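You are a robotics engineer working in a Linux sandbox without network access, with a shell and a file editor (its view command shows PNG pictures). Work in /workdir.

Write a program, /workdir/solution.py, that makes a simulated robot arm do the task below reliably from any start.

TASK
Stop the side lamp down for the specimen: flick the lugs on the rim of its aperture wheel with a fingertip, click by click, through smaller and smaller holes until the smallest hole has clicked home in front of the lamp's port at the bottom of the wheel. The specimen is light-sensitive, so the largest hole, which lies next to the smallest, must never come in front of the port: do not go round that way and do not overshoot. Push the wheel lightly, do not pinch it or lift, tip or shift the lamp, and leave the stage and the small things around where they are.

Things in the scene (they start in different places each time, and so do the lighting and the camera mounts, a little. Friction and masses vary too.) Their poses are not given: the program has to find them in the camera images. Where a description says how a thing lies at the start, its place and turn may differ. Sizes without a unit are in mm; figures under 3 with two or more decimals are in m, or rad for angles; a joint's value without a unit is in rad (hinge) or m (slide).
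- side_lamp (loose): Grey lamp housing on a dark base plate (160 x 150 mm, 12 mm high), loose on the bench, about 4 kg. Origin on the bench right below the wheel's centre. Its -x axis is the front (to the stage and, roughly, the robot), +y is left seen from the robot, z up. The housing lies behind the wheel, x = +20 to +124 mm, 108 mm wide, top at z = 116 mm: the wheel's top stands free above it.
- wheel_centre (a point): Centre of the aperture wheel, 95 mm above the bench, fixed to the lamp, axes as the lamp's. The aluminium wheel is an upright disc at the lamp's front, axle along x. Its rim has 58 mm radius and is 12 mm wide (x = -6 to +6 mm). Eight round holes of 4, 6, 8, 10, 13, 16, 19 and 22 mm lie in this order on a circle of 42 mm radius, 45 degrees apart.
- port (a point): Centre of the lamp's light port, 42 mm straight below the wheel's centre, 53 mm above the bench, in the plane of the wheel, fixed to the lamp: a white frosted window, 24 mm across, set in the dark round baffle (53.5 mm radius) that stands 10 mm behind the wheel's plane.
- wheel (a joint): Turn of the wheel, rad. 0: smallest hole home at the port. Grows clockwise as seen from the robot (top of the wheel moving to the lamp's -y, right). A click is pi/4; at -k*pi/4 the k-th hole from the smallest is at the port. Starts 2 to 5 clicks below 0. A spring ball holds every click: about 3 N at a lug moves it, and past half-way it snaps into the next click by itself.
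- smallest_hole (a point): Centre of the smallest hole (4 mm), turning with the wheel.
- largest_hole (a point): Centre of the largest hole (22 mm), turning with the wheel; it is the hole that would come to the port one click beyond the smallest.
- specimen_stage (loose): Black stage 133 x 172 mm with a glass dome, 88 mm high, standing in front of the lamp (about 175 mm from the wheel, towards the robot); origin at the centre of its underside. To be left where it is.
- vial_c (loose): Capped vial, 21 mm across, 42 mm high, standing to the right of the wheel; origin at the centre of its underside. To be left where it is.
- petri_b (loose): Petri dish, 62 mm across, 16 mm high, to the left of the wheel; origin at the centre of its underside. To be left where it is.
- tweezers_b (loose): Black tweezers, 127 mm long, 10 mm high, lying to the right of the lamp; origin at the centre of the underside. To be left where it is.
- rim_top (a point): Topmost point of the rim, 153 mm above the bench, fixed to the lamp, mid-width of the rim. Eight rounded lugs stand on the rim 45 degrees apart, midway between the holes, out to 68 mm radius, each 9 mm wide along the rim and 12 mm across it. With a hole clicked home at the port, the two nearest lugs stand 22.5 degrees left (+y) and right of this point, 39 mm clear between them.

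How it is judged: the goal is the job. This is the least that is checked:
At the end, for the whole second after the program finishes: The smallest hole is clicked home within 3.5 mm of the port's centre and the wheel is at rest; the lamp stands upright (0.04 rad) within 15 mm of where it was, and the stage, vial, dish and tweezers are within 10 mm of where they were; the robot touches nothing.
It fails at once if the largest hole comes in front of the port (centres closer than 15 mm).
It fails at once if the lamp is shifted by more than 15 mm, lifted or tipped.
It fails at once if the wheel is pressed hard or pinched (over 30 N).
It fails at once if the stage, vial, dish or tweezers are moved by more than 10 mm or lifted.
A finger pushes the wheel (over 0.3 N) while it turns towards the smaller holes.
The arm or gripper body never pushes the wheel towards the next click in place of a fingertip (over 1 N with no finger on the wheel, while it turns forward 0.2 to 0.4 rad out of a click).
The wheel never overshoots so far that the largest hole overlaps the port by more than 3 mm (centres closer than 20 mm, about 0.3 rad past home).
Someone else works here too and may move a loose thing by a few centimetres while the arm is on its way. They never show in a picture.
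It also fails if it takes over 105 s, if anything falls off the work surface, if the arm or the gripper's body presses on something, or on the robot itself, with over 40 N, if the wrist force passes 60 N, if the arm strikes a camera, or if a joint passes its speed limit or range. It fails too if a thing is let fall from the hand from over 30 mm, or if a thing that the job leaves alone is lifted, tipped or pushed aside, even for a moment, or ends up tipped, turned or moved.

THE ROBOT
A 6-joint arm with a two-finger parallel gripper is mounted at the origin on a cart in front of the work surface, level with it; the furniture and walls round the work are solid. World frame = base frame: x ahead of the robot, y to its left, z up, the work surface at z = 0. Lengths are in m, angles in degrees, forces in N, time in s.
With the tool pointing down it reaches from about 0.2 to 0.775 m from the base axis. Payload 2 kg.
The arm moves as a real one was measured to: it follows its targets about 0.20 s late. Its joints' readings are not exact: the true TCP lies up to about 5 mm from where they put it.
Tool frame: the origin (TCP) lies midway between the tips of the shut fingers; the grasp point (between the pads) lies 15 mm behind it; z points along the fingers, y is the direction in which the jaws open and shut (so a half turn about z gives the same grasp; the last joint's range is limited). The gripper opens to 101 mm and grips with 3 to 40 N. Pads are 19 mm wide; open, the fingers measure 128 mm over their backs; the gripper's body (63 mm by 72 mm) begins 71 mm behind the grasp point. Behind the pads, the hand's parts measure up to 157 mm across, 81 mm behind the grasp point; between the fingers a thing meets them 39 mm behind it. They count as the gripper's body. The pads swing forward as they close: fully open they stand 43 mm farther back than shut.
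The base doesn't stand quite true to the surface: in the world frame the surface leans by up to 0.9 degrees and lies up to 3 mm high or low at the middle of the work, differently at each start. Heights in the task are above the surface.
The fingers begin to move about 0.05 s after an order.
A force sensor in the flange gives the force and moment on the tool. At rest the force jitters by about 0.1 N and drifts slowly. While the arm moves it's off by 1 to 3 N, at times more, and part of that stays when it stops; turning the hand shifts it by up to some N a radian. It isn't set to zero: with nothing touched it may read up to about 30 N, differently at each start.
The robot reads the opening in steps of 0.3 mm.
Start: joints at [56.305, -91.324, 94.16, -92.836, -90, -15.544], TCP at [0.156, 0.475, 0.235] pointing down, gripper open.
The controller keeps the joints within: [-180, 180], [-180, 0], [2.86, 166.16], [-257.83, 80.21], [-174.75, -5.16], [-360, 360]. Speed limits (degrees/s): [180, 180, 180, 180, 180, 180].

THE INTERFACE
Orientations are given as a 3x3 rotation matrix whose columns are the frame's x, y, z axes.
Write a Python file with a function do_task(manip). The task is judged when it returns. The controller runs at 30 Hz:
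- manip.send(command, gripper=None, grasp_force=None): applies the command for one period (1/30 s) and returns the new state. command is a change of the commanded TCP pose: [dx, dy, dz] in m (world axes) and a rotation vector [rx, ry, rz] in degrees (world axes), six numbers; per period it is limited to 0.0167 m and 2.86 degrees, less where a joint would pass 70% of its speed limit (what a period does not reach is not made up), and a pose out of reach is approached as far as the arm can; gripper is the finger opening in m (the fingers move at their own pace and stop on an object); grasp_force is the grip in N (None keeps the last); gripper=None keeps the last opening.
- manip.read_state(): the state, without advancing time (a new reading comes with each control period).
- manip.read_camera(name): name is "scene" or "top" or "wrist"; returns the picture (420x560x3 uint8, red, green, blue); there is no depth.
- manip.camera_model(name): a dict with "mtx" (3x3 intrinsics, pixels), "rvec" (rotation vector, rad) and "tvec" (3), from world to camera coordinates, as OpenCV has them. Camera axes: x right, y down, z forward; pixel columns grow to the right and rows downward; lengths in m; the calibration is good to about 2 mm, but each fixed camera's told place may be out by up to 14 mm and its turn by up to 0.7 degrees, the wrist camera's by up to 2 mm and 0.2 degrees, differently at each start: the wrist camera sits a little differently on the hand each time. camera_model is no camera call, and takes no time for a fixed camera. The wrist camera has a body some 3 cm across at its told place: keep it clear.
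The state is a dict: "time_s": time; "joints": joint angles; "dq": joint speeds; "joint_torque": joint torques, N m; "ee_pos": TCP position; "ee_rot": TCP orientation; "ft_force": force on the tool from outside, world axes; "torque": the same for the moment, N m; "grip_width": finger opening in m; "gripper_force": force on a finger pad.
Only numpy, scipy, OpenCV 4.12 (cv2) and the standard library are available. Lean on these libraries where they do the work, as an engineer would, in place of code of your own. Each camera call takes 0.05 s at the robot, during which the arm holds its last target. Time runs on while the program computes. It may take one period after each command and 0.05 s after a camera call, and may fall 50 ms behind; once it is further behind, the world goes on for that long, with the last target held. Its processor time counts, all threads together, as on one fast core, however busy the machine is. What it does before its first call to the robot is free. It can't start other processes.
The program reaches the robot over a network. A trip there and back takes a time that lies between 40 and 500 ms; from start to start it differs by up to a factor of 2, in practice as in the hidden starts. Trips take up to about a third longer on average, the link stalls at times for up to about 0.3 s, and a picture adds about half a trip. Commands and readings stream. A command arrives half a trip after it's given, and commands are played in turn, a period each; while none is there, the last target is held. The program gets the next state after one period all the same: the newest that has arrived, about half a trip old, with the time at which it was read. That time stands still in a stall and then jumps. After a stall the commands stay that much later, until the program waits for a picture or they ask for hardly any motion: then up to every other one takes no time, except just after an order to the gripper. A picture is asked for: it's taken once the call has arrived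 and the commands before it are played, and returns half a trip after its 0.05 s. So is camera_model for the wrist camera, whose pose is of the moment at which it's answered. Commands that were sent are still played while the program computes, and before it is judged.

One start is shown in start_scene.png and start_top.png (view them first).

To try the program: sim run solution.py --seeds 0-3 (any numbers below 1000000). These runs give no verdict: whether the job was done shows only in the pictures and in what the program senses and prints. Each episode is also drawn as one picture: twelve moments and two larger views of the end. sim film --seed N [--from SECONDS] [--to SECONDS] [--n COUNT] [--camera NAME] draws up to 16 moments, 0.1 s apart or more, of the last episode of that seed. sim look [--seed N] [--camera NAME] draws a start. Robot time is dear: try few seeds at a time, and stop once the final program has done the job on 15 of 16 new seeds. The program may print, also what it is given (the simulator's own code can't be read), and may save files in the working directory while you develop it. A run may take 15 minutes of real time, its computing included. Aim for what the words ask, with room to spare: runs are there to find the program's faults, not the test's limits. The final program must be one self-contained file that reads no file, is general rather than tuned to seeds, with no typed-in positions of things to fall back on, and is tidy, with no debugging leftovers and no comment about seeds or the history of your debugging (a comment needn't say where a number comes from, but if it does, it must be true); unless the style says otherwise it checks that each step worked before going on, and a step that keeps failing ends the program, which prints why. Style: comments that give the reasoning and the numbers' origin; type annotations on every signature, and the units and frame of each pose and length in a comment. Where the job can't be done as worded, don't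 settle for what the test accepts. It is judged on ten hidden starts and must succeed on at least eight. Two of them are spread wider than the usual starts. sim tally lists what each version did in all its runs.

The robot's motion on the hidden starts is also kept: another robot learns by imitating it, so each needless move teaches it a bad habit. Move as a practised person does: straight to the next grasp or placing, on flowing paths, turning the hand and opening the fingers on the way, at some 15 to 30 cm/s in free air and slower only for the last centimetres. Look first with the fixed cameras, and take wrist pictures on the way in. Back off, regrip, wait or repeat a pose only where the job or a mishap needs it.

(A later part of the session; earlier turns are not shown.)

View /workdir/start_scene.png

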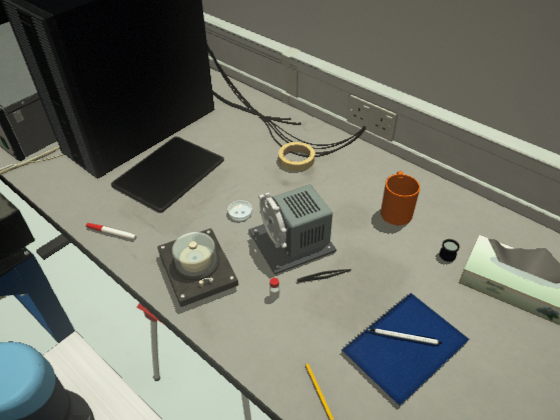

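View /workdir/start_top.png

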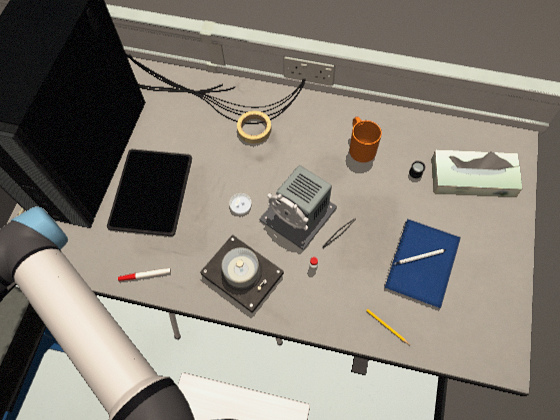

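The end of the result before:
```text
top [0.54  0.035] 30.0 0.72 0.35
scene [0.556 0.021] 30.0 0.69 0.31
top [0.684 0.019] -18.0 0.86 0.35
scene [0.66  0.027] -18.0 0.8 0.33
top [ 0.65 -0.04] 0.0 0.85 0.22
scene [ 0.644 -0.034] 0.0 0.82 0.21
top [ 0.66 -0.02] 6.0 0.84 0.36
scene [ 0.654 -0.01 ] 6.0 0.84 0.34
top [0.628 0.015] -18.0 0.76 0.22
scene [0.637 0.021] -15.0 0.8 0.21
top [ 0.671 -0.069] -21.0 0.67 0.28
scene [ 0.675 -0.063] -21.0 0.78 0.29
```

```bash
cd /workdir; sim run dev/probe1.py --seeds 1-2; cat > dev/v2.py <<'E'
import pickle,glob,numpy as np,cv2
for j,f in enumerate(sorted(glob.glob('data/p1_*'))):
    d=pickle.load(open(f,'rb')); P=[cv2.resize(p[0],None,fx=1.6,fy=1.6,interpolation=cv2.INTER_CUBIC) for p in d['pics']]
    cv2.imwrite(f'pics/w{j}.png',np.vstack([np.hstack(P[:2]),np.hstack(P[2:])])[:,:,::-1])
E
python3 dev/v2.py; ls pics data
```

View /workdir/pics/w0.png

View /workdir/pics/w1.png

```text
seed 1: ran (13.12 s, 0.14 s of it while the program computed)
  peaks (forces smoothed over 0.04 s; joint_speed as a share of its limit): {'wrist_N': 0.39, 'joint_speed': 0.59}
  printed:
    [0.53991412 0.035     ] 29.999999999999996 0.7149224281311035 (array([0.55591412, 0.021     ]), np.float64(0.5235987755982988), 0.688180685043335)
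    5.1167 [-2.23713166e-05  2.54257812e-05 -5.10259977e-07] [ -31. -108.  120. -119.  -64. -237.]
    6.9833 [-3.28130798e-06 -3.02522145e-05  1.67332619e-05] [ -20. -103.  119. -123.  -71. -227.]
    8.8167 [-1.19979297e-05  3.94411577e-05 -7.81420722e-06] [ -15.  -92.  104. -109.  -83. -225.]
    11.075 [ 7.36930135e-06 -1.62010988e-06 -7.33287820e-06] [ -40. -110.  135. -134.  -48. -243.]
seed 2: ran (15.42 s, 0.14 s of it while the program computed)
  peaks (forces smoothed over 0.04 s; joint_speed as a share of its limit): {'wrist_N': 0.41, 'joint_speed': 0.39}
  printed:
    [0.68362182 0.01886726] -18.0 0.856529712677002 (array([0.65962182, 0.02686726]), np.float64(-0.3141592653589793), 0.7953896522521973)
    5.75 [-2.13342611e-05  1.25480390e-05 -6.07438730e-06] [  -6.  -86.  105. -138.  -96. -170.]
    8.0333 [-1.30826985e-05 -5.06682943e-06  1.20391581e-05] [  -3.  -78.   96. -132.  -96. -167.]
    10.2667 [ 1.41611005e-05  2.24527570e-05 -4.88649852e-06] [  -9.  -72.   82. -110.  -92. -171.]
    12.9083 [ 8.40483622e-06  3.25413810e-06 -2.93106198e-06] [  -5.  -84.  120. -170.  -99. -171.]
seed 1 drawn, picture: /workdir/pics/film_8_1.png
seed 2 drawn, picture: /workdir/pics/film_8_2.png
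2 run
data:
p0_0_937.pkl
p0_1_938.pkl
p0_2_934.pkl
p0_3_940.pkl
p0_4_968.pkl
p0_5_971.pkl
p1_1080.pkl
p1_1081.pkl

pics:
a.png
b.png
film_8_1.png
film_8_2.png
look_1.png
look_2.png
look_3.png
w0.png
w1.png
```

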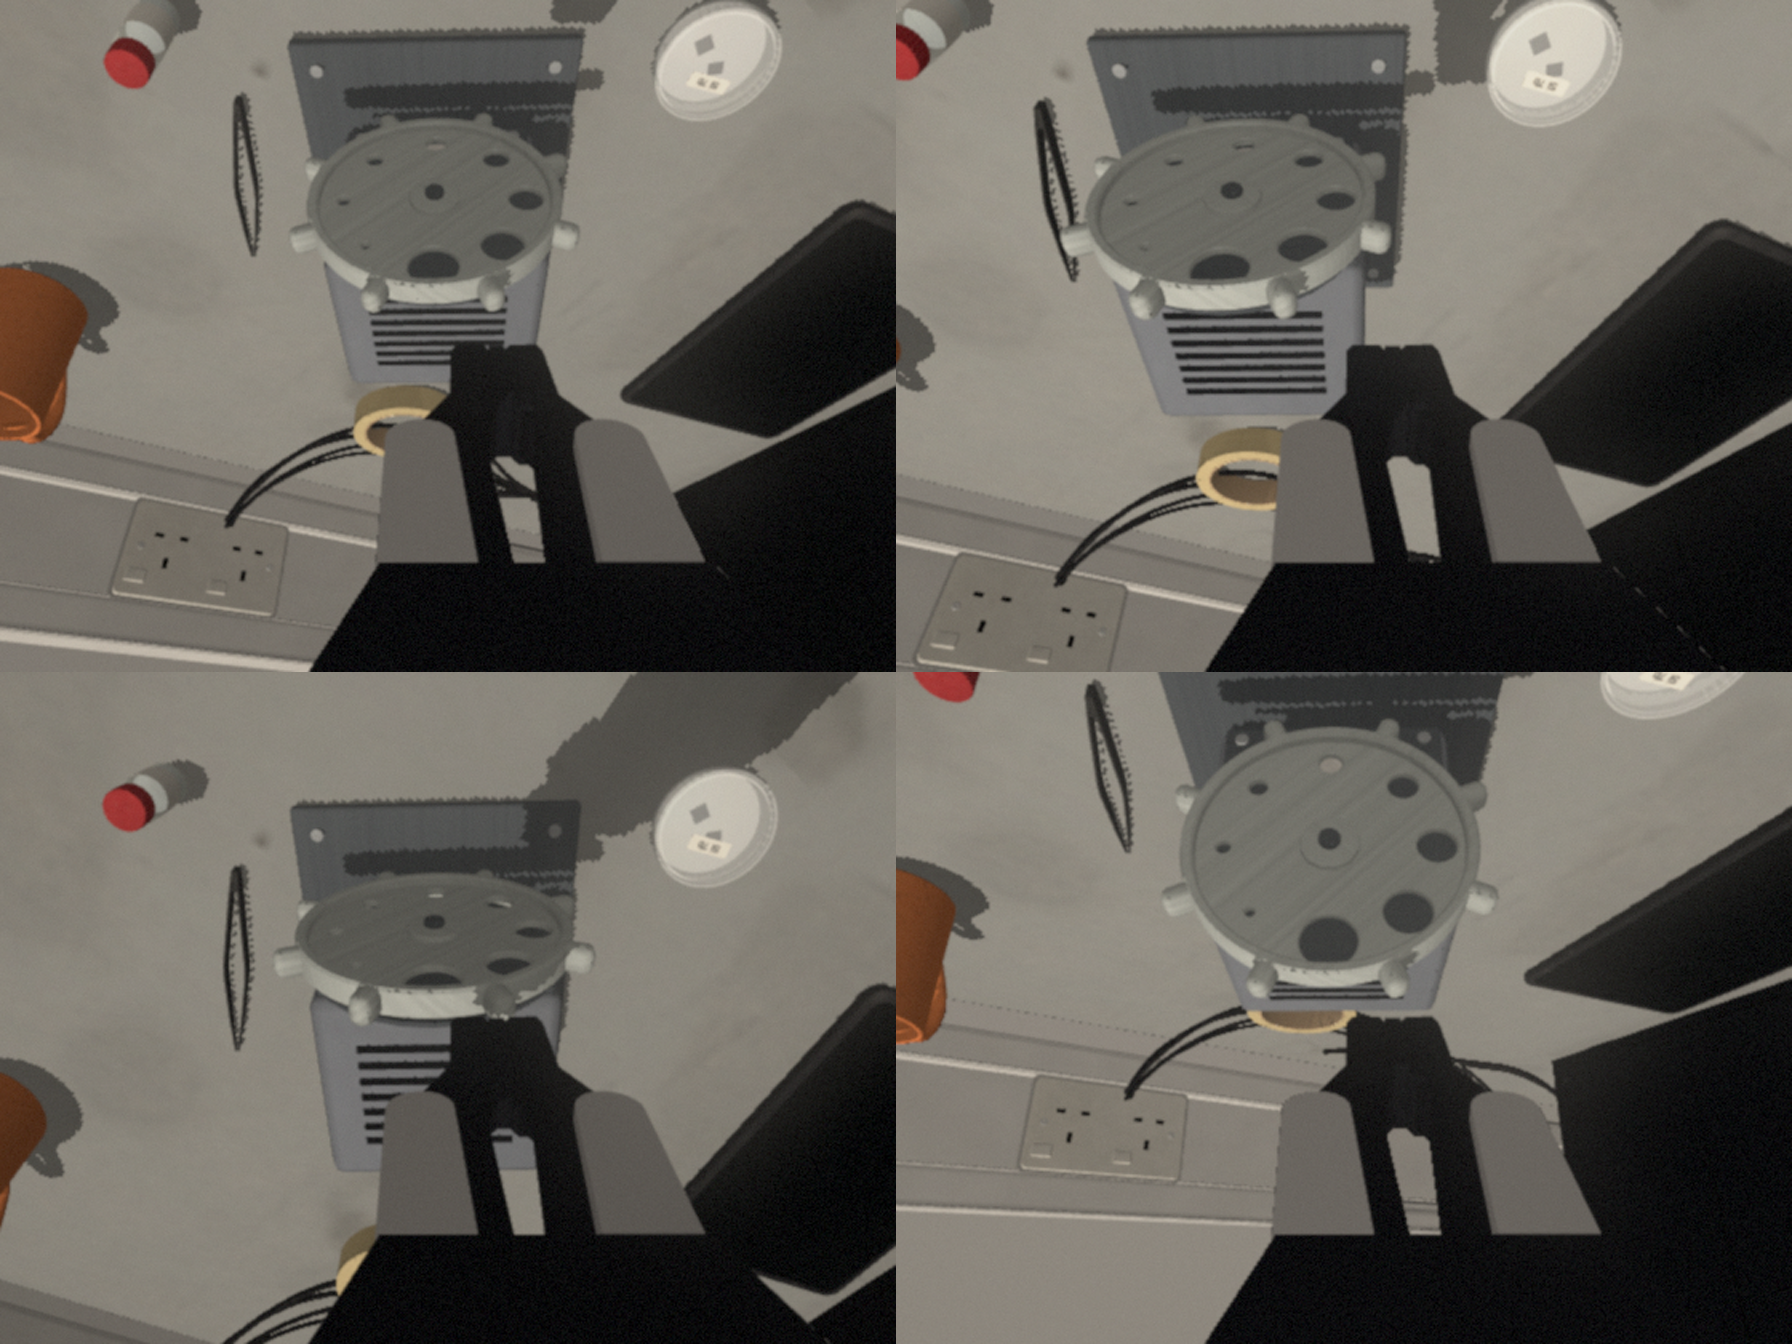

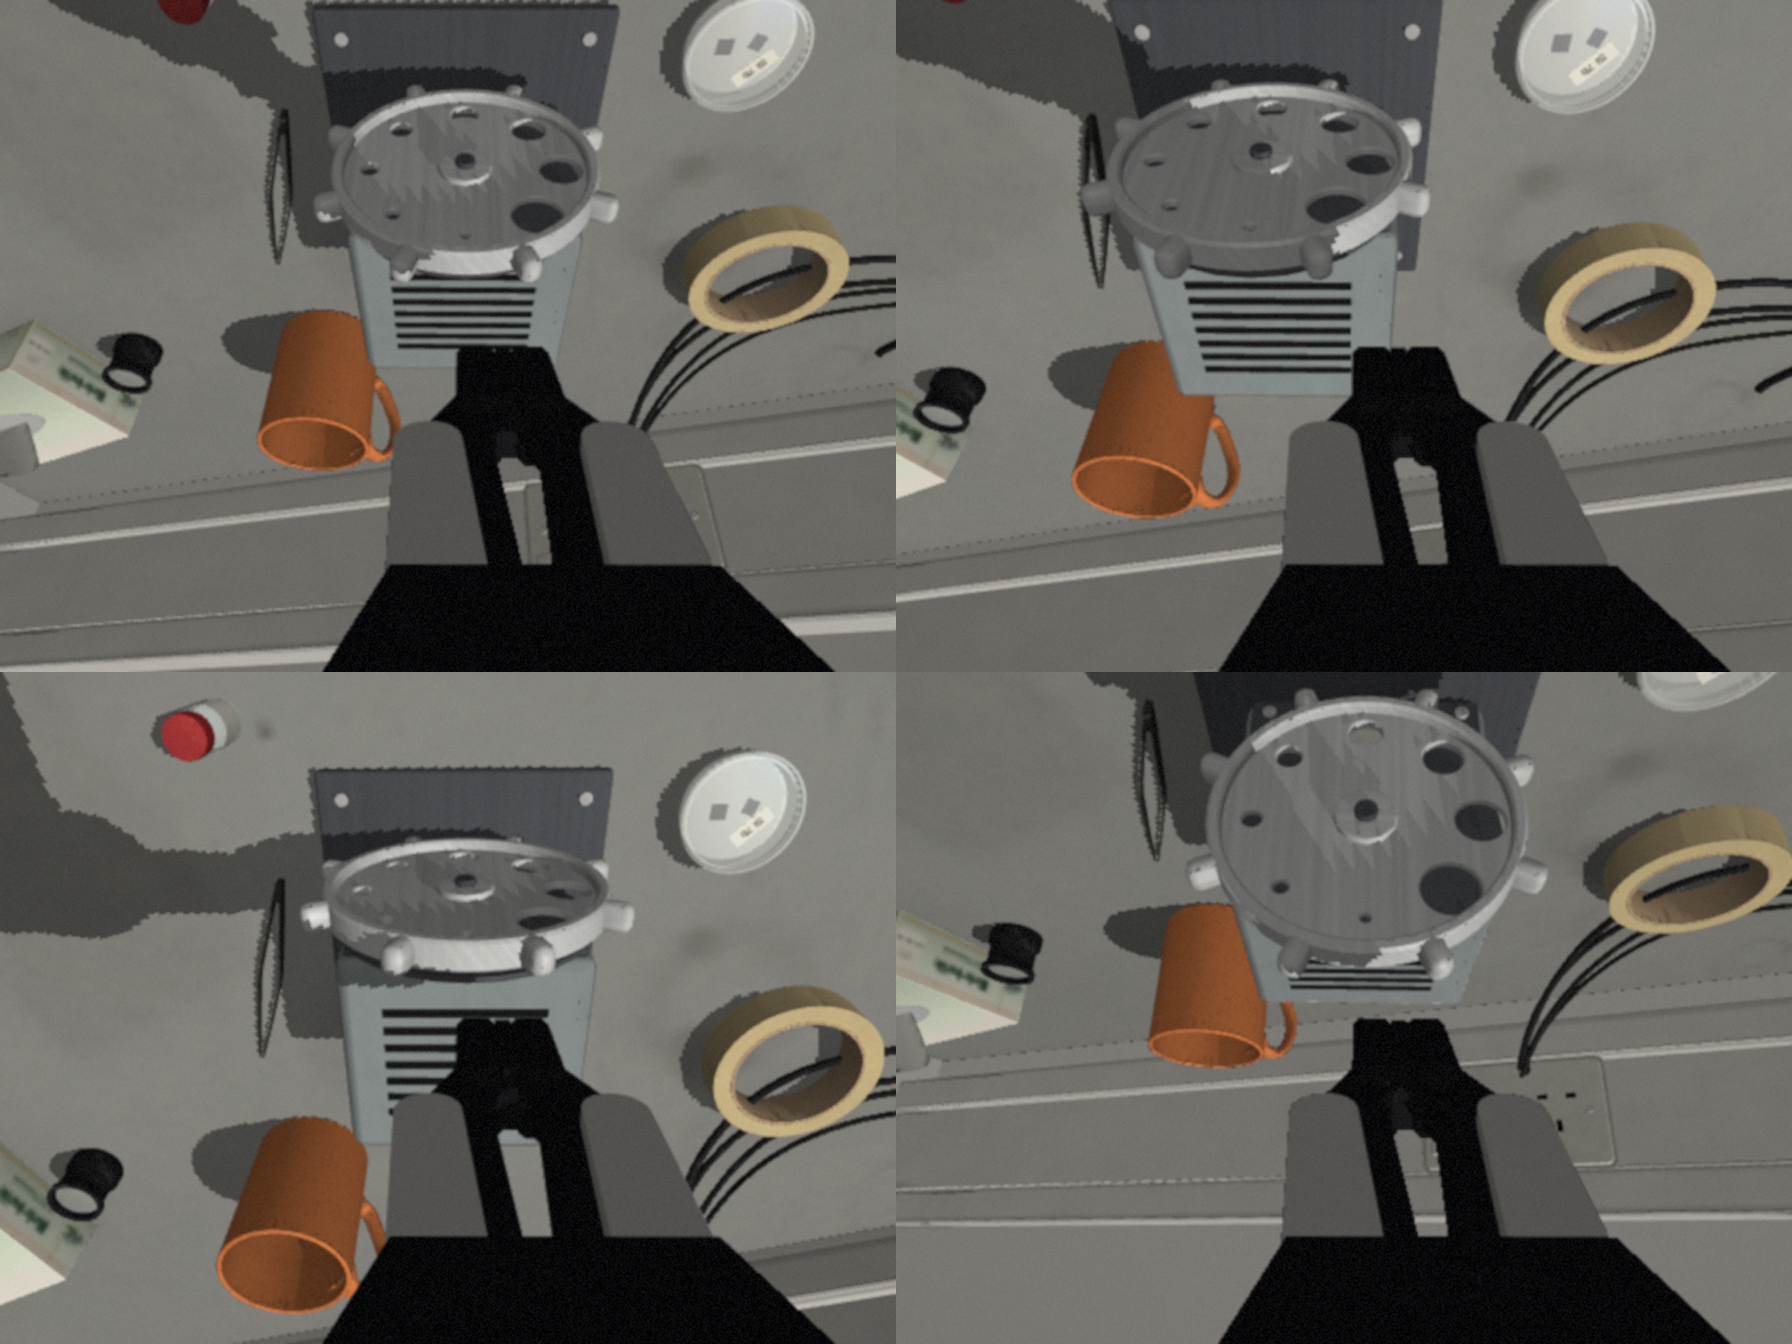

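```bash
cd /workdir; cat > dev/v3.py <<'E'
import pickle,glob,numpy as np,cv2
np.set_printoptions(precision=4,suppress=True,linewidth=150)
out=[]
for j,f in enumerate(sorted(glob.glob('data/p1_*'))):
    d=pickle.load(open(f,'rb'))
    out.append(np.hstack([cv2.resize(d['pics'][i][0][10:250,150:400],None,fx=3.8,fy=3.8,interpolation=cv2.INTER_CUBIC) for i in (1,3)]))
    L=d['log']
    if j==0:
        for pp,RR,s in L[117:153]: print(round(s['time_s'],3),pp,s['ee_pos'],s['ft_force'].round(1),s['grip_width'])
    im,m=d['fx']['top'];R=cv2.Rodrigues(m['rvec'])[0];C=-R.T@m['tvec']
    for uv in [(92,225),(145,103),(20,195)]:
        r=R.T@np.linalg.solve(m['mtx'],[*uv,1]);print('tower',C-r*C[2]/r[2])
cv2.imwrite('pics/a.png',np.clip(np.vstack(out)[:,:,::-1]*1.4,0,255))
E
python3 dev/v3.py
```

View /workdir/pics/a.png

View /workdir/pics/film_8_2.png

```text
5.392 [0.514  0.0203 0.2199] [0.5139 0.02   0.22  ] [-3.3  0.9 -1.6] -0.0
5.417 [0.5141 0.021  0.2195] [0.5139 0.02   0.22  ] [-3.1  0.9 -1.6] -0.0
5.45 [0.5142 0.0221 0.2189] [0.5139 0.02   0.22  ] [-3.4  0.7 -1.6] -0.0
5.483 [0.5144 0.0237 0.2181] [0.5139 0.02   0.22  ] [-3.3  1.1 -1.7] -0.0
5.508 [0.5146 0.0256 0.2172] [0.5139 0.02   0.22  ] [-3.2  0.8 -1.5] -0.0
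5.558 [0.5149 0.0278 0.2161] [0.5139 0.02   0.22  ] [-3.1  0.8 -1.5] -0.0
5.575 [0.5152 0.0302 0.2149] [0.5139 0.02   0.22  ] [-3.4  0.7 -1.5] -0.0
5.625 [0.5155 0.0329 0.2135] [0.5139 0.02   0.22  ] [-3.2  0.9 -1.5] -0.0
5.658 [0.5158 0.0357 0.2121] [0.5139 0.02   0.22  ] [-3.5  0.9 -1.3] -0.0
5.692 [0.5162 0.0387 0.2106] [0.5139 0.0201 0.22  ] [-3.3  0.6 -1.4] -0.0
5.717 [0.5166 0.0417 0.2091] [0.5139 0.0201 0.2199] [-3.5  0.6 -1.6] -0.0
5.742 [0.5169 0.0448 0.2075] [0.514  0.0202 0.2199] [-3.5  0.7 -1.2] -0.0
5.767 [0.5173 0.0479 0.2059] [0.514  0.0205 0.2198] [-3.6  0.3 -1.4] -0.0
5.825 [0.5177 0.051  0.2044] [0.5141 0.0215 0.2192] [-3.4 -0.1 -2. ] -0.0
5.858 [0.518  0.0539 0.2029] [0.5143 0.0224 0.2187] [-3.5 -0.4 -2.1] -0.0
5.892 [0.5184 0.0568 0.2015] [0.5144 0.0237 0.2181] [-3.7  0.5 -2.3] -0.0
5.917 [0.5187 0.0594 0.2001] [0.5145 0.0248 0.2175] [-4.   0.4 -1.9] -0.0
5.95 [0.519  0.0619 0.1989] [0.5148 0.0265 0.2167] [-4.1  0.3 -2.5] -0.0
5.992 [0.5192 0.0641 0.1978] [0.5151 0.029  0.2154] [-4.3 -0.4 -1.7] -0.0
6.008 [0.5195 0.066  0.1969] [0.5152 0.0301 0.2148] [-3.2  0.  -2.1] -0.0
6.058 [0.5197 0.0675 0.1961] [0.5156 0.0337 0.213 ] [-2.4 -0.  -1.8] -0.0
6.092 [0.5198 0.0687 0.1955] [0.516  0.0363 0.2117] [-3.   0.6 -2.3] -0.0
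6.117 [0.5199 0.0694 0.1951] [0.5162 0.0384 0.2106] [-3.4  0.1 -2.1] -0.0
6.15 [0.5199 0.0696 0.195 ] [0.5165 0.0412 0.2092] [-3.2  0.5 -1.9] -0.0
6.175 [0.5199 0.0696 0.195 ] [0.5168 0.0433 0.2082] [-3.4  0.2 -2. ] -0.0
6.225 [0.5199 0.0696 0.195 ] [0.5173 0.0476 0.206 ] [-3.1  1.1 -2.1] -0.0
6.258 [0.5199 0.0696 0.195 ] [0.5176 0.0504 0.2046] [-3.3  1.1 -2. ] -0.0
6.267 [0.5199 0.0696 0.195 ] [0.5177 0.0511 0.2043] [-3.6  0.5 -2.1] -0.0
6.325 [0.5199 0.0696 0.195 ] [0.5183 0.0558 0.2019] [-3.2  0.7 -2.5] -0.0
6.358 [0.5199 0.0696 0.195 ] [0.5186 0.0582 0.2007] [-2.9  0.9 -2.3] -0.0
6.383 [0.5199 0.0696 0.195 ] [0.5188 0.0599 0.1999] [-3.3  0.5 -1.9] -0.0
6.425 [0.5199 0.0696 0.195 ] [0.5191 0.0624 0.1986] [-2.2  1.6 -2.2] -0.0
6.458 [0.5199 0.0696 0.195 ] [0.5193 0.0641 0.1978] [-2.6  0.6 -2.7] -0.0
6.483 [0.5199 0.0696 0.195 ] [0.5194 0.0652 0.1972] [-1.9  0.3 -2.8] -0.0
6.517 [0.5199 0.0696 0.195 ] [0.5195 0.0663 0.1967] [-2.7  0.3 -2. ] -0.0
6.55 [0.5199 0.0696 0.195 ] [0.5196 0.0672 0.1962] [-2.3  1.5 -2.1] -0.0
tower [0.4523 0.5179 0.    ]
tower [0.8614 0.4976 0.    ]
tower [0.5012 0.7474 0.    ]
tower [0.4843 0.5371 0.    ]
tower [0.9193 0.5246 0.    ]
tower [0.5362 0.7794 0.    ]
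[ WARN:0@0.626] global loadsave.cpp:1063 imwrite_ Unsupported depth image for selected encoder is fallbacked to CV_8U.
```

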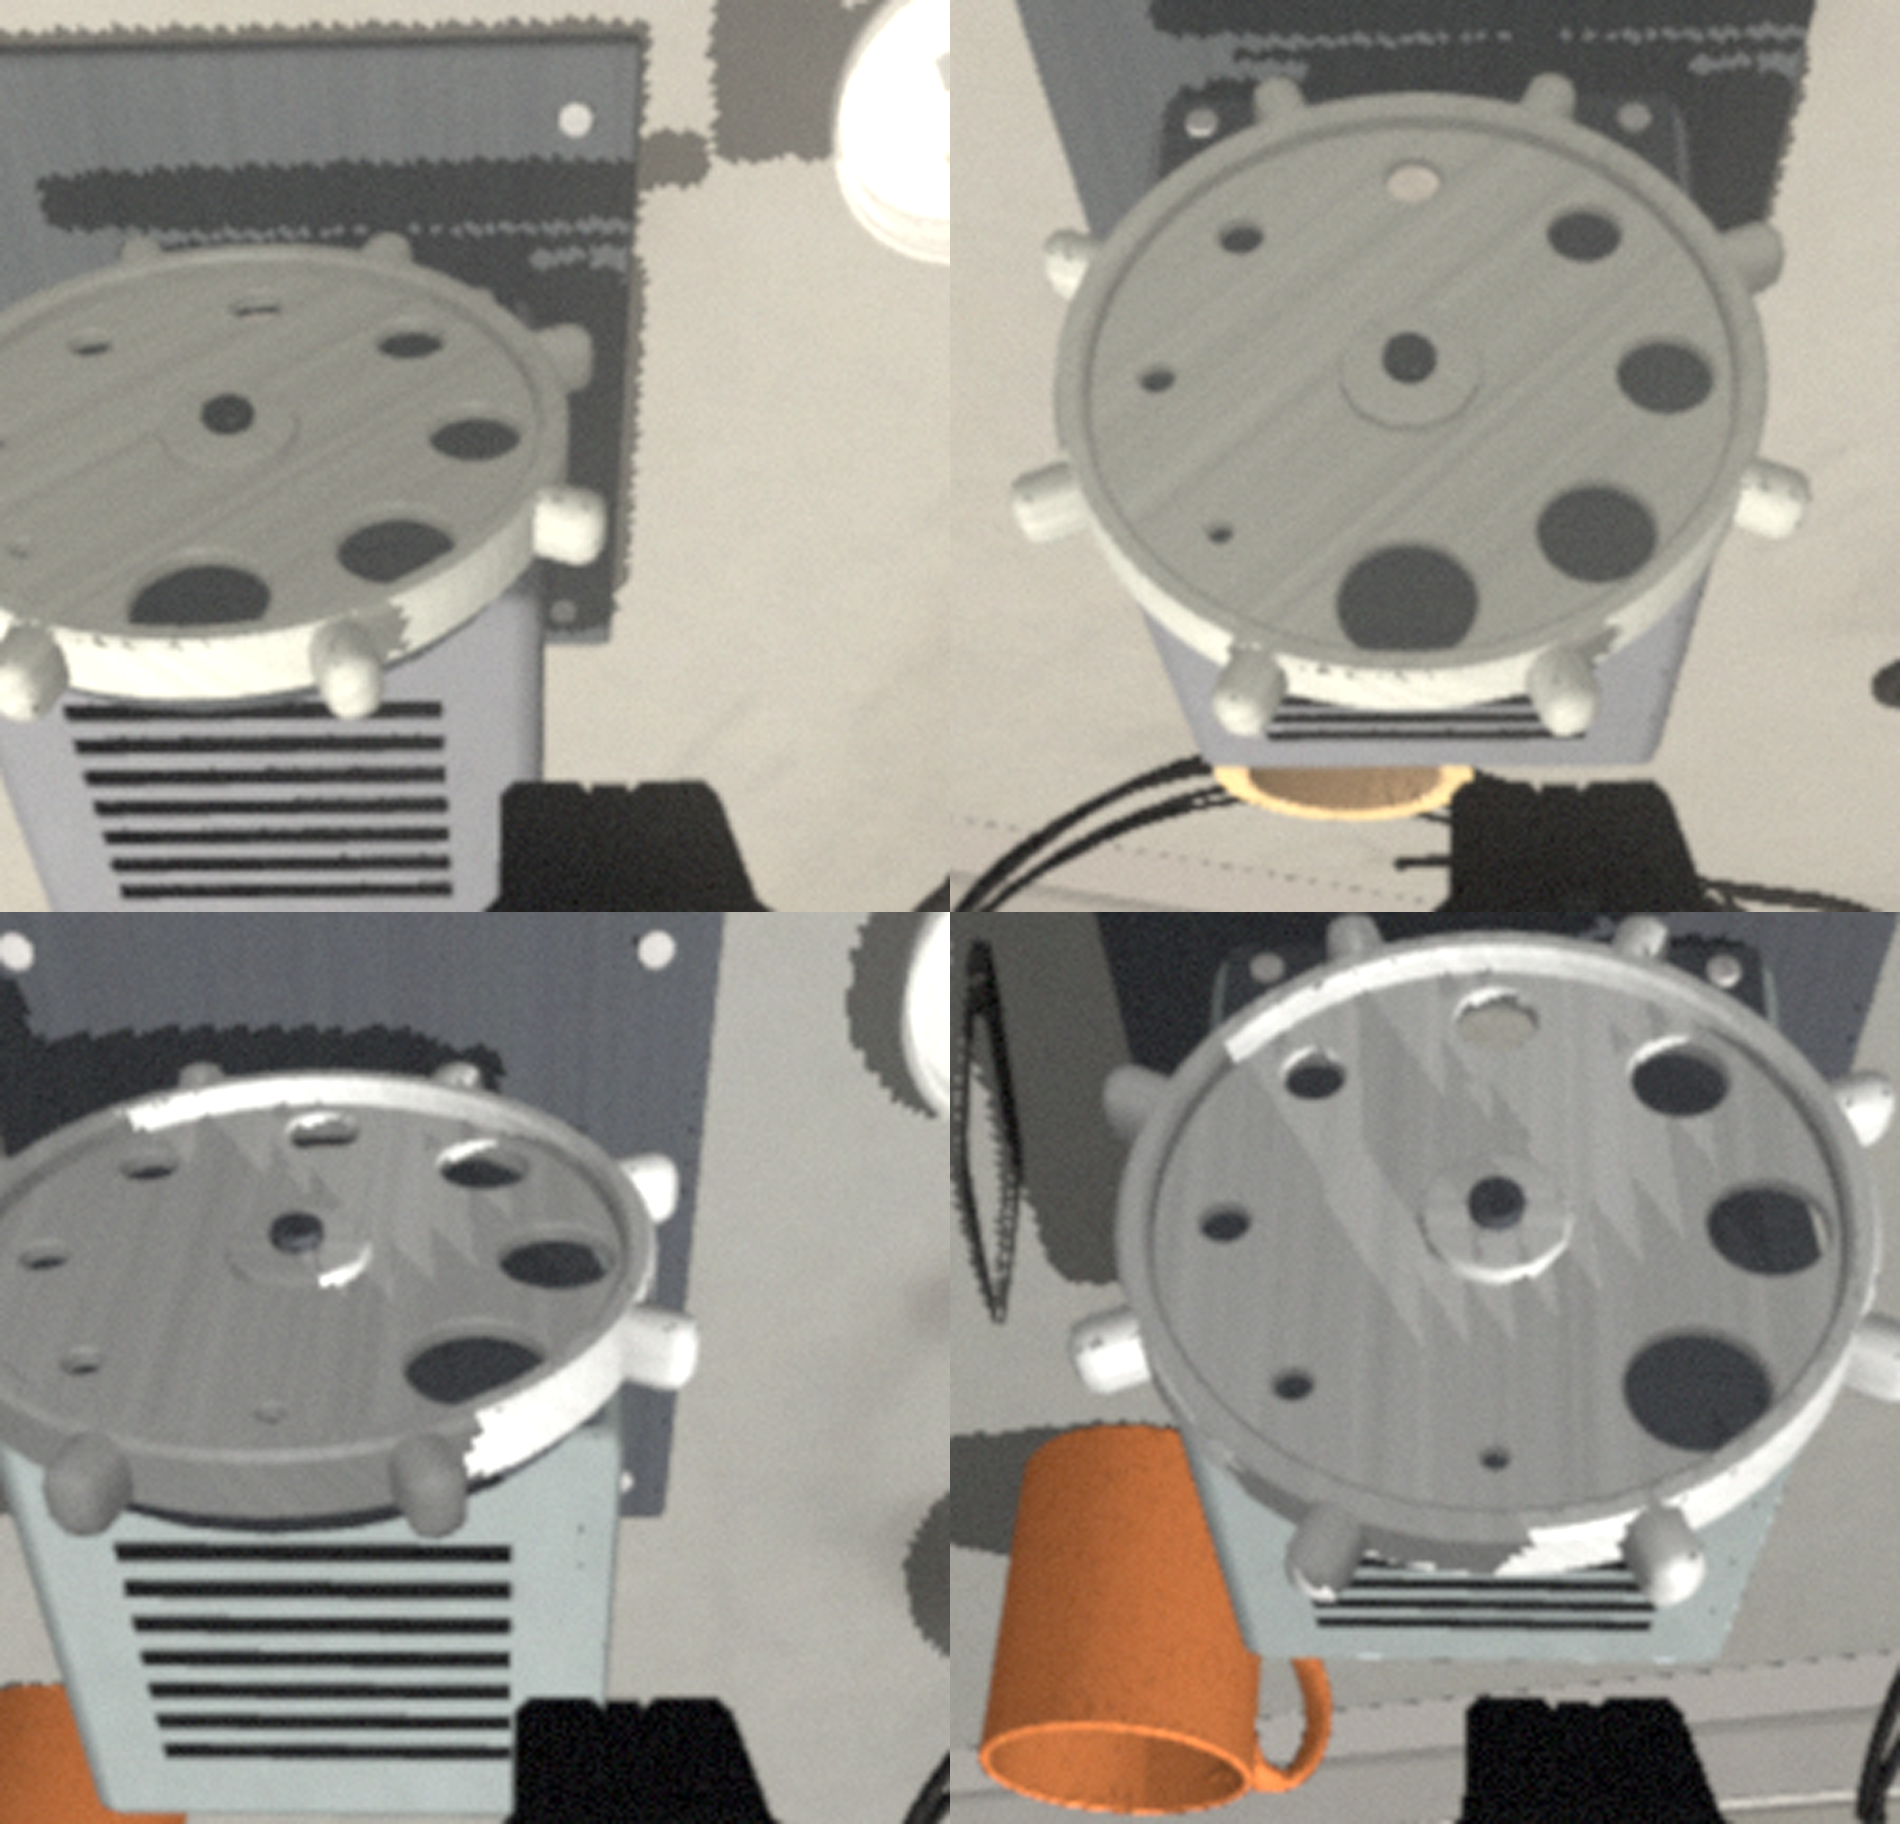

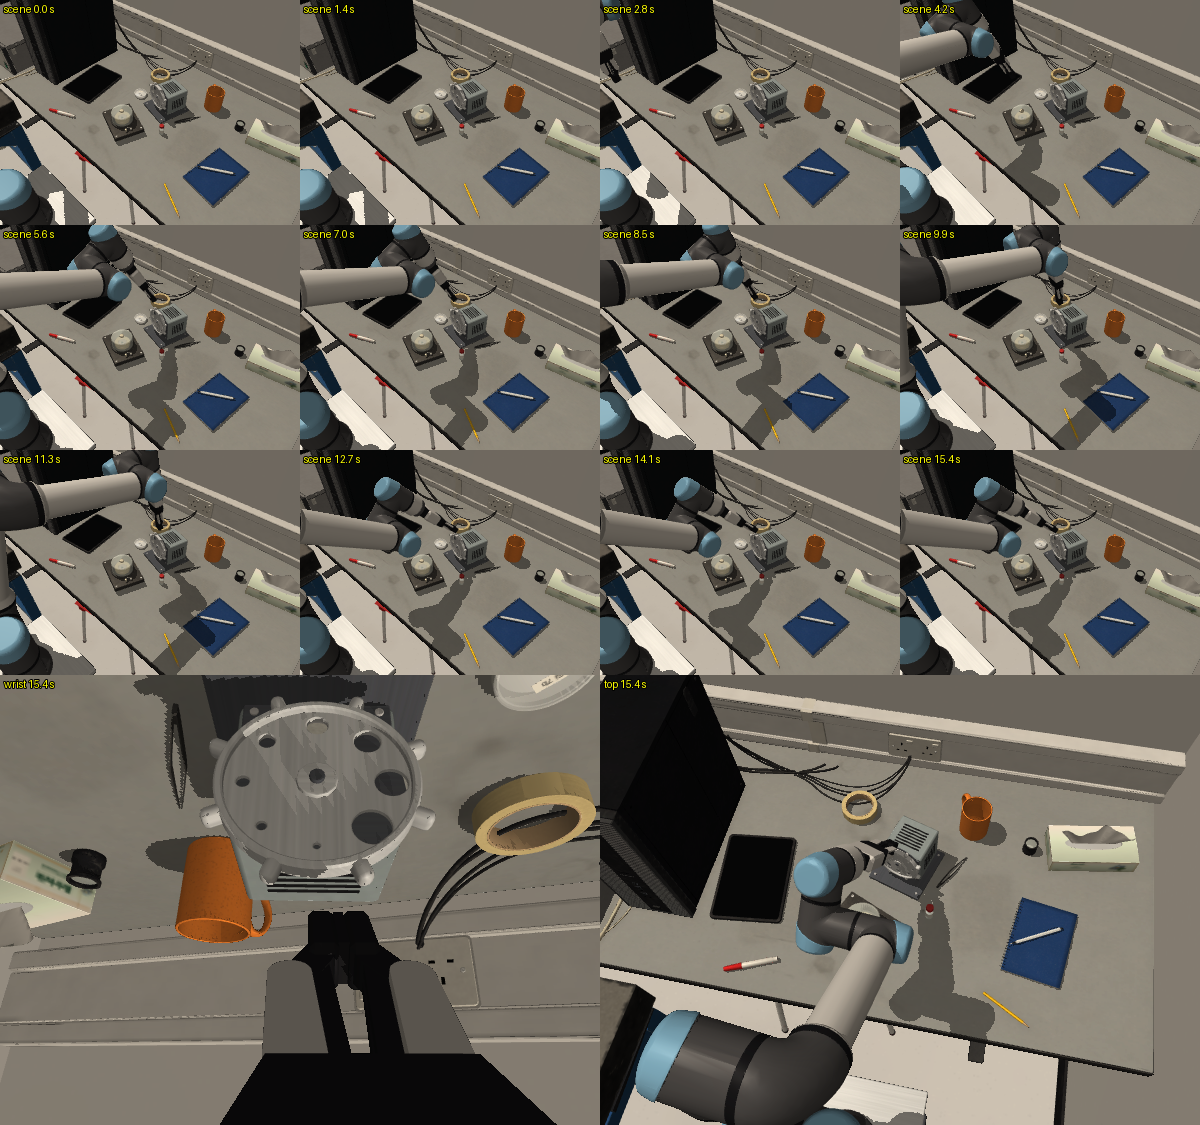

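```bash
cd /workdir; cat > dev/vis.py <<'E'
import numpy as np, cv2
from scipy.spatial.transform import Rotation as Rot
from scipy.optimize import least_squares
from scipy.ndimage import map_coordinates
HR=np.array([4,6,8,10,13,16,19,22])/2e3
P=dict(wf=-.0015,wb=.0015,s0=.046,sp=.0093,sl=.0355,sw=.002,hx=-.008,hr=.004,rf=-.006,rb=.006,rr=.058,sz=.021)
def ring(a): return np.stack([0*a,-np.sin(a),np.cos(a)],-1)
def model(P,ang):
    pts=[];nr=[];g=[]
    ex=np.array([1.,0,0])
    for j,r in enumerate(HR):
        a=np.linspace(0,2*np.pi,int(r*2400)+4,endpoint=False); c=.042*ring(np.array(np.pi+j*np.pi/4+ang))
        for x,gg in ((P['wf'],0),(P['wb'],1)):
            pts.append(c+r*ring(a)+x*ex); nr.append(ring(a)); g+= [(gg,j)]*len(a)
    a=np.radians((np.arange(8)[:,None]*45+np.linspace(-12,12,7)).ravel())+ang
    for x,gg in ((P['rf'],2),(P['rb'],3)):
        pts.append(P['rr']*ring(a)+x*ex); nr.append(-ring(a)); g+=[(gg,0)]*len(a)
    for i in range(7):
        x=P['s0']+i*P['sp']
        for s in (-1,1):
            for y in np.linspace(-.03,.03,7): pts.append([[x+s*P['sw'],y,P['sz']]]); nr.append([[s,0,0]]); g.append((4,i))
            for dx in (-.0005,.0005): pts.append([[x+dx,s*P['sl'],P['sz']]]); nr.append([[0,s,0]]); g.append((5,i))
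    return np.vstack(pts),np.vstack(nr),np.array(g)
def proj(X,q,cam):
    K,R,C=cam
    W=X@Rot.from_euler('ZYX',q[3:6]).as_matrix().T+q[:3]
    c=(W-C)@R@K.T
    return c[:,:2]/c[:,2:]
def visible(X,N,G,q,cam,P):
    C=Rot.from_euler('ZYX',q[3:6]).as_matrix().T@(cam[2]-q[:3])
    at=lambda x: X+(C-X)*((x-X[:,0])/(C[0]-X[:,0]))[:,None]
    rad=lambda Y: np.hypot(Y[:,1],Y[:,2])
    g=G[:,0]; v=np.ones(len(X),bool); cen=X-N*HR[G[:,1]][:,None]
    v[g==0]=(rad(at(P['wb'])-cen)<HR[G[:,1]])[g==0]
    v[g==1]=(rad(at(P['wf'])-cen)<HR[G[:,1]])[g==1]
    v[g<2]&=((rad(at(-.006))<.052)&(cen[:,2]>-.038))[g<2]
    f=((C-X)*N).sum(1)
    v[g==2]=f[g==2]>0; v[g==3]=f[g==3]<0
    v[g>3]=(rad(at(.006))>.064)[g>3]
    return v
def search(L,uv,n,rng):
    t=np.arange(-rng-1,rng+1.01,.5)
    S=uv[:,None]+n[:,None]*t[None,:,None]
    pr=map_coordinates(L,[S[...,1],S[...,0]],order=1,mode='nearest')
    d=pr[:,2:]-pr[:,:-2]; t=t[1:-1]
    i=np.argmax(d[:,1:-1],1)+1; r=np.arange(len(i)); a,b,c=d[r,i-1],d[r,i],d[r,i+1]
    ok=(b>=a)&(b>=c)&(b>4)
    return t[i]+.25*(a-c)/np.minimum(a-2*b+c,-1e-6),ok
def meas(L,q,cam,P,rng,groups):
    X,N,G=model(P,q[6]); v=visible(X,N,G,q,cam,P)&np.isin(G[:,0],groups)
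    T=np.cross(N,np.where((G[:,0]<4)[:,None],[1,0,0],[0,0,1]))
    uv=proj(X,q,cam); t=proj(X+1e-4*T,q,cam)-uv; n=t[:,::-1]*[1,-1]; n/=np.linalg.norm(n,axis=1)[:,None]
    n*=np.sign(((proj(X+1e-4*N,q,cam)-uv)*n).sum(1))[:,None]
    d,ok=search(L,uv,n,rng)
    v&=(uv[:,1]>3)&~((uv[:,1]>212)&(uv[:,0]>275))
    return v&ok,uv+d[:,None]*n,n,v,G
def fit(L,q,cam,P):
    z0=.095
    for rng,gr in ((7,[0,1,2]),(4,[0,1,2]),(3,[0,1,2,3]),(3,range(6)),(2,range(6))):
        v,m,n,_,_=meas(L,q,cam,P,rng,list(gr))
        f=lambda q: np.r_[((proj(model(P,q[6])[0],q,cam)-m)*n).sum(1)[v],q[4:6]/.02,(q[2]-z0)/.01]
        q=least_squares(f,q,loss='cauchy',f_scale=.7,x_scale=[1e-3]*3+[.01]*4,max_nfev=15).x
    return q
def init(gray,cam,c,yaw):
    K,R,C=cam; s=.002; Ly=Rot.from_euler('z',yaw).as_matrix(); best=(-1,)
    Lg=np.log(gray+10)
    mask=np.zeros((51,51),np.float32); cv2.circle(mask,(25,25),25,1,-1)
    T=[]
    for k in range(8):
        t=np.ones((204,204),np.float32)
        for j,r in enumerate(HR):
            if j!=k:
                p=.042*ring(np.array(np.pi+(j-k)*np.pi/4)); cv2.circle(t,(int(102-p[1]*2000),int(102-p[2]*2000)),int(r*2000-1),0,-1)
        cv2.circle(t,(102,102+16),9,0,-1)
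        T.append(cv2.resize(t,(51,51),interpolation=cv2.INTER_AREA))
    for dx in np.arange(-.07,.071,.01):
        A=np.c_[Ly@[0,-s,0],[0,0,-s],c+Ly@[dx,65*s,31*s]-C]
        g=cv2.warpPerspective(Lg,K@R.T@A,(131,63),flags=cv2.INTER_LINEAR|cv2.WARP_INVERSE_MAP,borderMode=cv2.BORDER_REPLICATE)
        for k in range(8):
            _,sc,_,(u,v)=cv2.minMaxLoc(np.nan_to_num(cv2.matchTemplate(g,T[k],cv2.TM_CCOEFF_NORMED,mask=mask),posinf=0))
            if sc>best[0]: best=(sc,k,C+A@[u+25,v+25,1])
    return best
E
cat > dev/cal.py <<'E'
import sys,glob,pickle,time;sys.path.insert(0,'dev')
from vis import *
np.set_printoptions(precision=4,suppress=True,linewidth=150)
V=[]
for f in sorted(glob.glob('data/p1_*')):
    d=pickle.load(open(f,'rb'))
    for i,(im,m,s) in enumerate(d['pics']):
        if i==2: continue
        R=cv2.Rodrigues(m['rvec'])[0]; cam=(m['mtx'],R.T,-R.T@m['tvec'])
        g=cv2.cvtColor(im,cv2.COLOR_RGB2GRAY).astype(np.float32); L=cv2.GaussianBlur(g,(0,0),.7)
        t=time.time();sc,k,c=init(g,cam,np.r_[d['p'],.095],d['yaw']);t1=time.time()
        q=fit(L,np.r_[c,d['yaw'],0,0,-k*np.pi/4],cam,P); print(round(sc,2),k,c,q,t1-t,time.time()-t1)
        V.append([L,q,cam,im])
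keys=['wf','wb','s0','sp','sl','sw','rf']
for it in range(4):
    M=[meas(L,q,cam,P,3 if it<2 else 2,list(range(6))) for L,q,cam,_ in V]
    def f(x):
        PP=dict(P,**dict(zip(keys,x))); r=[]
        for i,(v,m,n,_,_) in enumerate(M):
            q=x[len(keys)+7*i:][:7]; r.append(((proj(model(PP,q[6])[0],q,V[i][2])-m)*n).sum(1)[v]); r.append(q[4:6]/.02)
        return np.concatenate(r)
    x=least_squares(f,np.r_[[P[k] for k in keys],np.concatenate([v[1] for v in V])],loss='cauchy',f_scale=.6,x_scale='jac',max_nfev=12).x
    P.update(zip(keys,x)); print({k:round(P[k]*1e3,2) for k in keys})
    for i in range(len(V)): V[i][1]=x[len(keys)+7*i:][:7]
out=[]
for L,q,cam,im in V:
    v,m,n,vv,G=meas(L,q,cam,P,2,list(range(6))); uv=proj(model(P,q[6])[0],q,cam); r=((m-uv)*n).sum(1)
    print(q,[(int((v&(G[:,0]==g)).sum()),round(float(np.median(r[v&(G[:,0]==g)])),2)) for g in range(6)])
    o=cv2.resize(im[:260,100:400],None,fx=2.2,fy=2.2,interpolation=cv2.INTER_CUBIC)
    for p,ok in zip(uv[vv],(v&(abs(r)<1))[vv]): cv2.circle(o,tuple(int(a) for a in ((p+.5-[100,0])*2.2)),1,(0,255,0) if ok else (255,0,0),-1)
    out.append(o)
cv2.imwrite('pics/a.png',np.vstack([np.hstack(out[:3]),np.hstack(out[3:])])[:,:,::-1])
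# lag model
d=pickle.load(open(sorted(glob.glob('data/p1_*'))[0],'rb')); Lg=d['log'][117:153]
from scipy.signal import lfilter
c=np.array([l[0][1] for l in Lg]); ts=np.array([l[2]['time_s'] for l in Lg]); y=np.array([l[2]['ee_pos'][1] for l in Lg])
def f(x):
    t=np.arange(0,2,.002); u=np.interp(t,np.arange(len(c))/30,c-.02); a=np.exp(-.002/x[1])
    return np.interp(ts-ts[0]-x[0],t,lfilter([1-a],[1,-a],u))+.02-y
r=least_squares(f,[.3,.1]);print('lag',r.x,np.abs(r.fun).max())
E
python3 dev/cal.py
```

View /workdir/pics/a.png

```text
0.91 3 [0.5586 0.0227 0.093 ] [ 0.5571  0.0218  0.0958  0.5423  0.0122  0.0069 -2.3557] 0.5305931568145752 0.9892537593841553
0.87 3 [0.5586 0.0227 0.093 ] [ 0.5572  0.0217  0.0954  0.5403  0.0118  0.0032 -2.3534] 0.5825533866882324 1.1547226905822754
0.92 3 [0.5586 0.0227 0.095 ] [ 0.5555  0.021   0.0976  0.5473  0.0068  0.0102 -2.3583] 0.5838515758514404 0.9785442352294922
0.87 4 [0.6723 0.0163 0.097 ] [ 0.6735  0.0155  0.0958 -0.307  -0.0019  0.0157 -3.1398] 0.5540544986724854 0.8779106140136719
0.78 4 [0.6723 0.0163 0.095 ] [ 0.6725  0.0154  0.0949 -0.3087 -0.0024  0.0174 -3.1414] 0.4140005111694336 0.735713005065918
0.91 4 [0.6723 0.0163 0.099 ] [ 0.672   0.016   0.0982 -0.3028 -0.0014  0.0191 -3.14  ] 0.48774075508117676 0.918062686920166
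{'wf': np.float64(-0.01), 'wb': np.float64(2.54), 's0': np.float64(46.61), 'sp': np.float64(9.07), 'sl': np.float64(35.01), 'sw': np.float64(2.09), 'rf': np.float64(-3.76)}
{'wf': np.float64(0.11), 'wb': np.float64(2.59), 's0': np.float64(46.61), 'sp': np.float64(9.07), 'sl': np.float64(35.0), 'sw': np.float64(2.08), 'rf': np.float64(-3.67)}
{'wf': np.float64(0.17), 'wb': np.float64(2.64), 's0': np.float64(46.61), 'sp': np.float64(9.07), 'sl': np.float64(34.98), 'sw': np.float64(2.08), 'rf': np.float64(-3.6)}
{'wf': np.float64(0.16), 'wb': np.float64(2.63), 's0': np.float64(46.61), 'sp': np.float64(9.07), 'sl': np.float64(34.98), 'sw': np.float64(2.08), 'rf': np.float64(-3.61)}
[ 0.5537  0.0197  0.0988  0.5432  0.0109  0.0036 -2.3548] [(34, 0.05), (55, -0.02), (23, -0.18), (20, 0.1), (59, 0.06), (17, 0.03)]
[ 0.5537  0.0203  0.0987  0.5412  0.0115  0.003  -2.3532] [(28, -0.03), (50, -0.11), (23, -0.12), (21, 0.08), (88, 0.05), (26, 0.09)]
[ 0.553   0.0195  0.0986  0.5463  0.0058  0.0069 -2.3554] [(43, 0.04), (61, 0.1), (21, 0.06), (19, 0.05), (7, 0.23), (4, 0.13)]
[ 0.6698  0.0164  0.099  -0.3053 -0.0022  0.0165 -3.1405] [(44, -0.07), (49, 0.01), (29, 0.21), (15, -0.07), (74, -0.01), (24, -0.1)]
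[ 0.6693  0.017   0.0985 -0.3063 -0.0009  0.0202 -3.1443] [(38, -0.1), (43, -0.14), (29, -0.06), (18, -0.02), (90, -0.04), (22, -0.03)]
[ 0.6691  0.0168  0.0994 -0.3034 -0.0061  0.0191 -3.1394] [(47, 0.04), (55, 0.15), (31, 0.07), (14, -0.0), (22, 0.12), (10, -0.06)]
lag [0.3234 0.1176] 0.00012130928047003262
```

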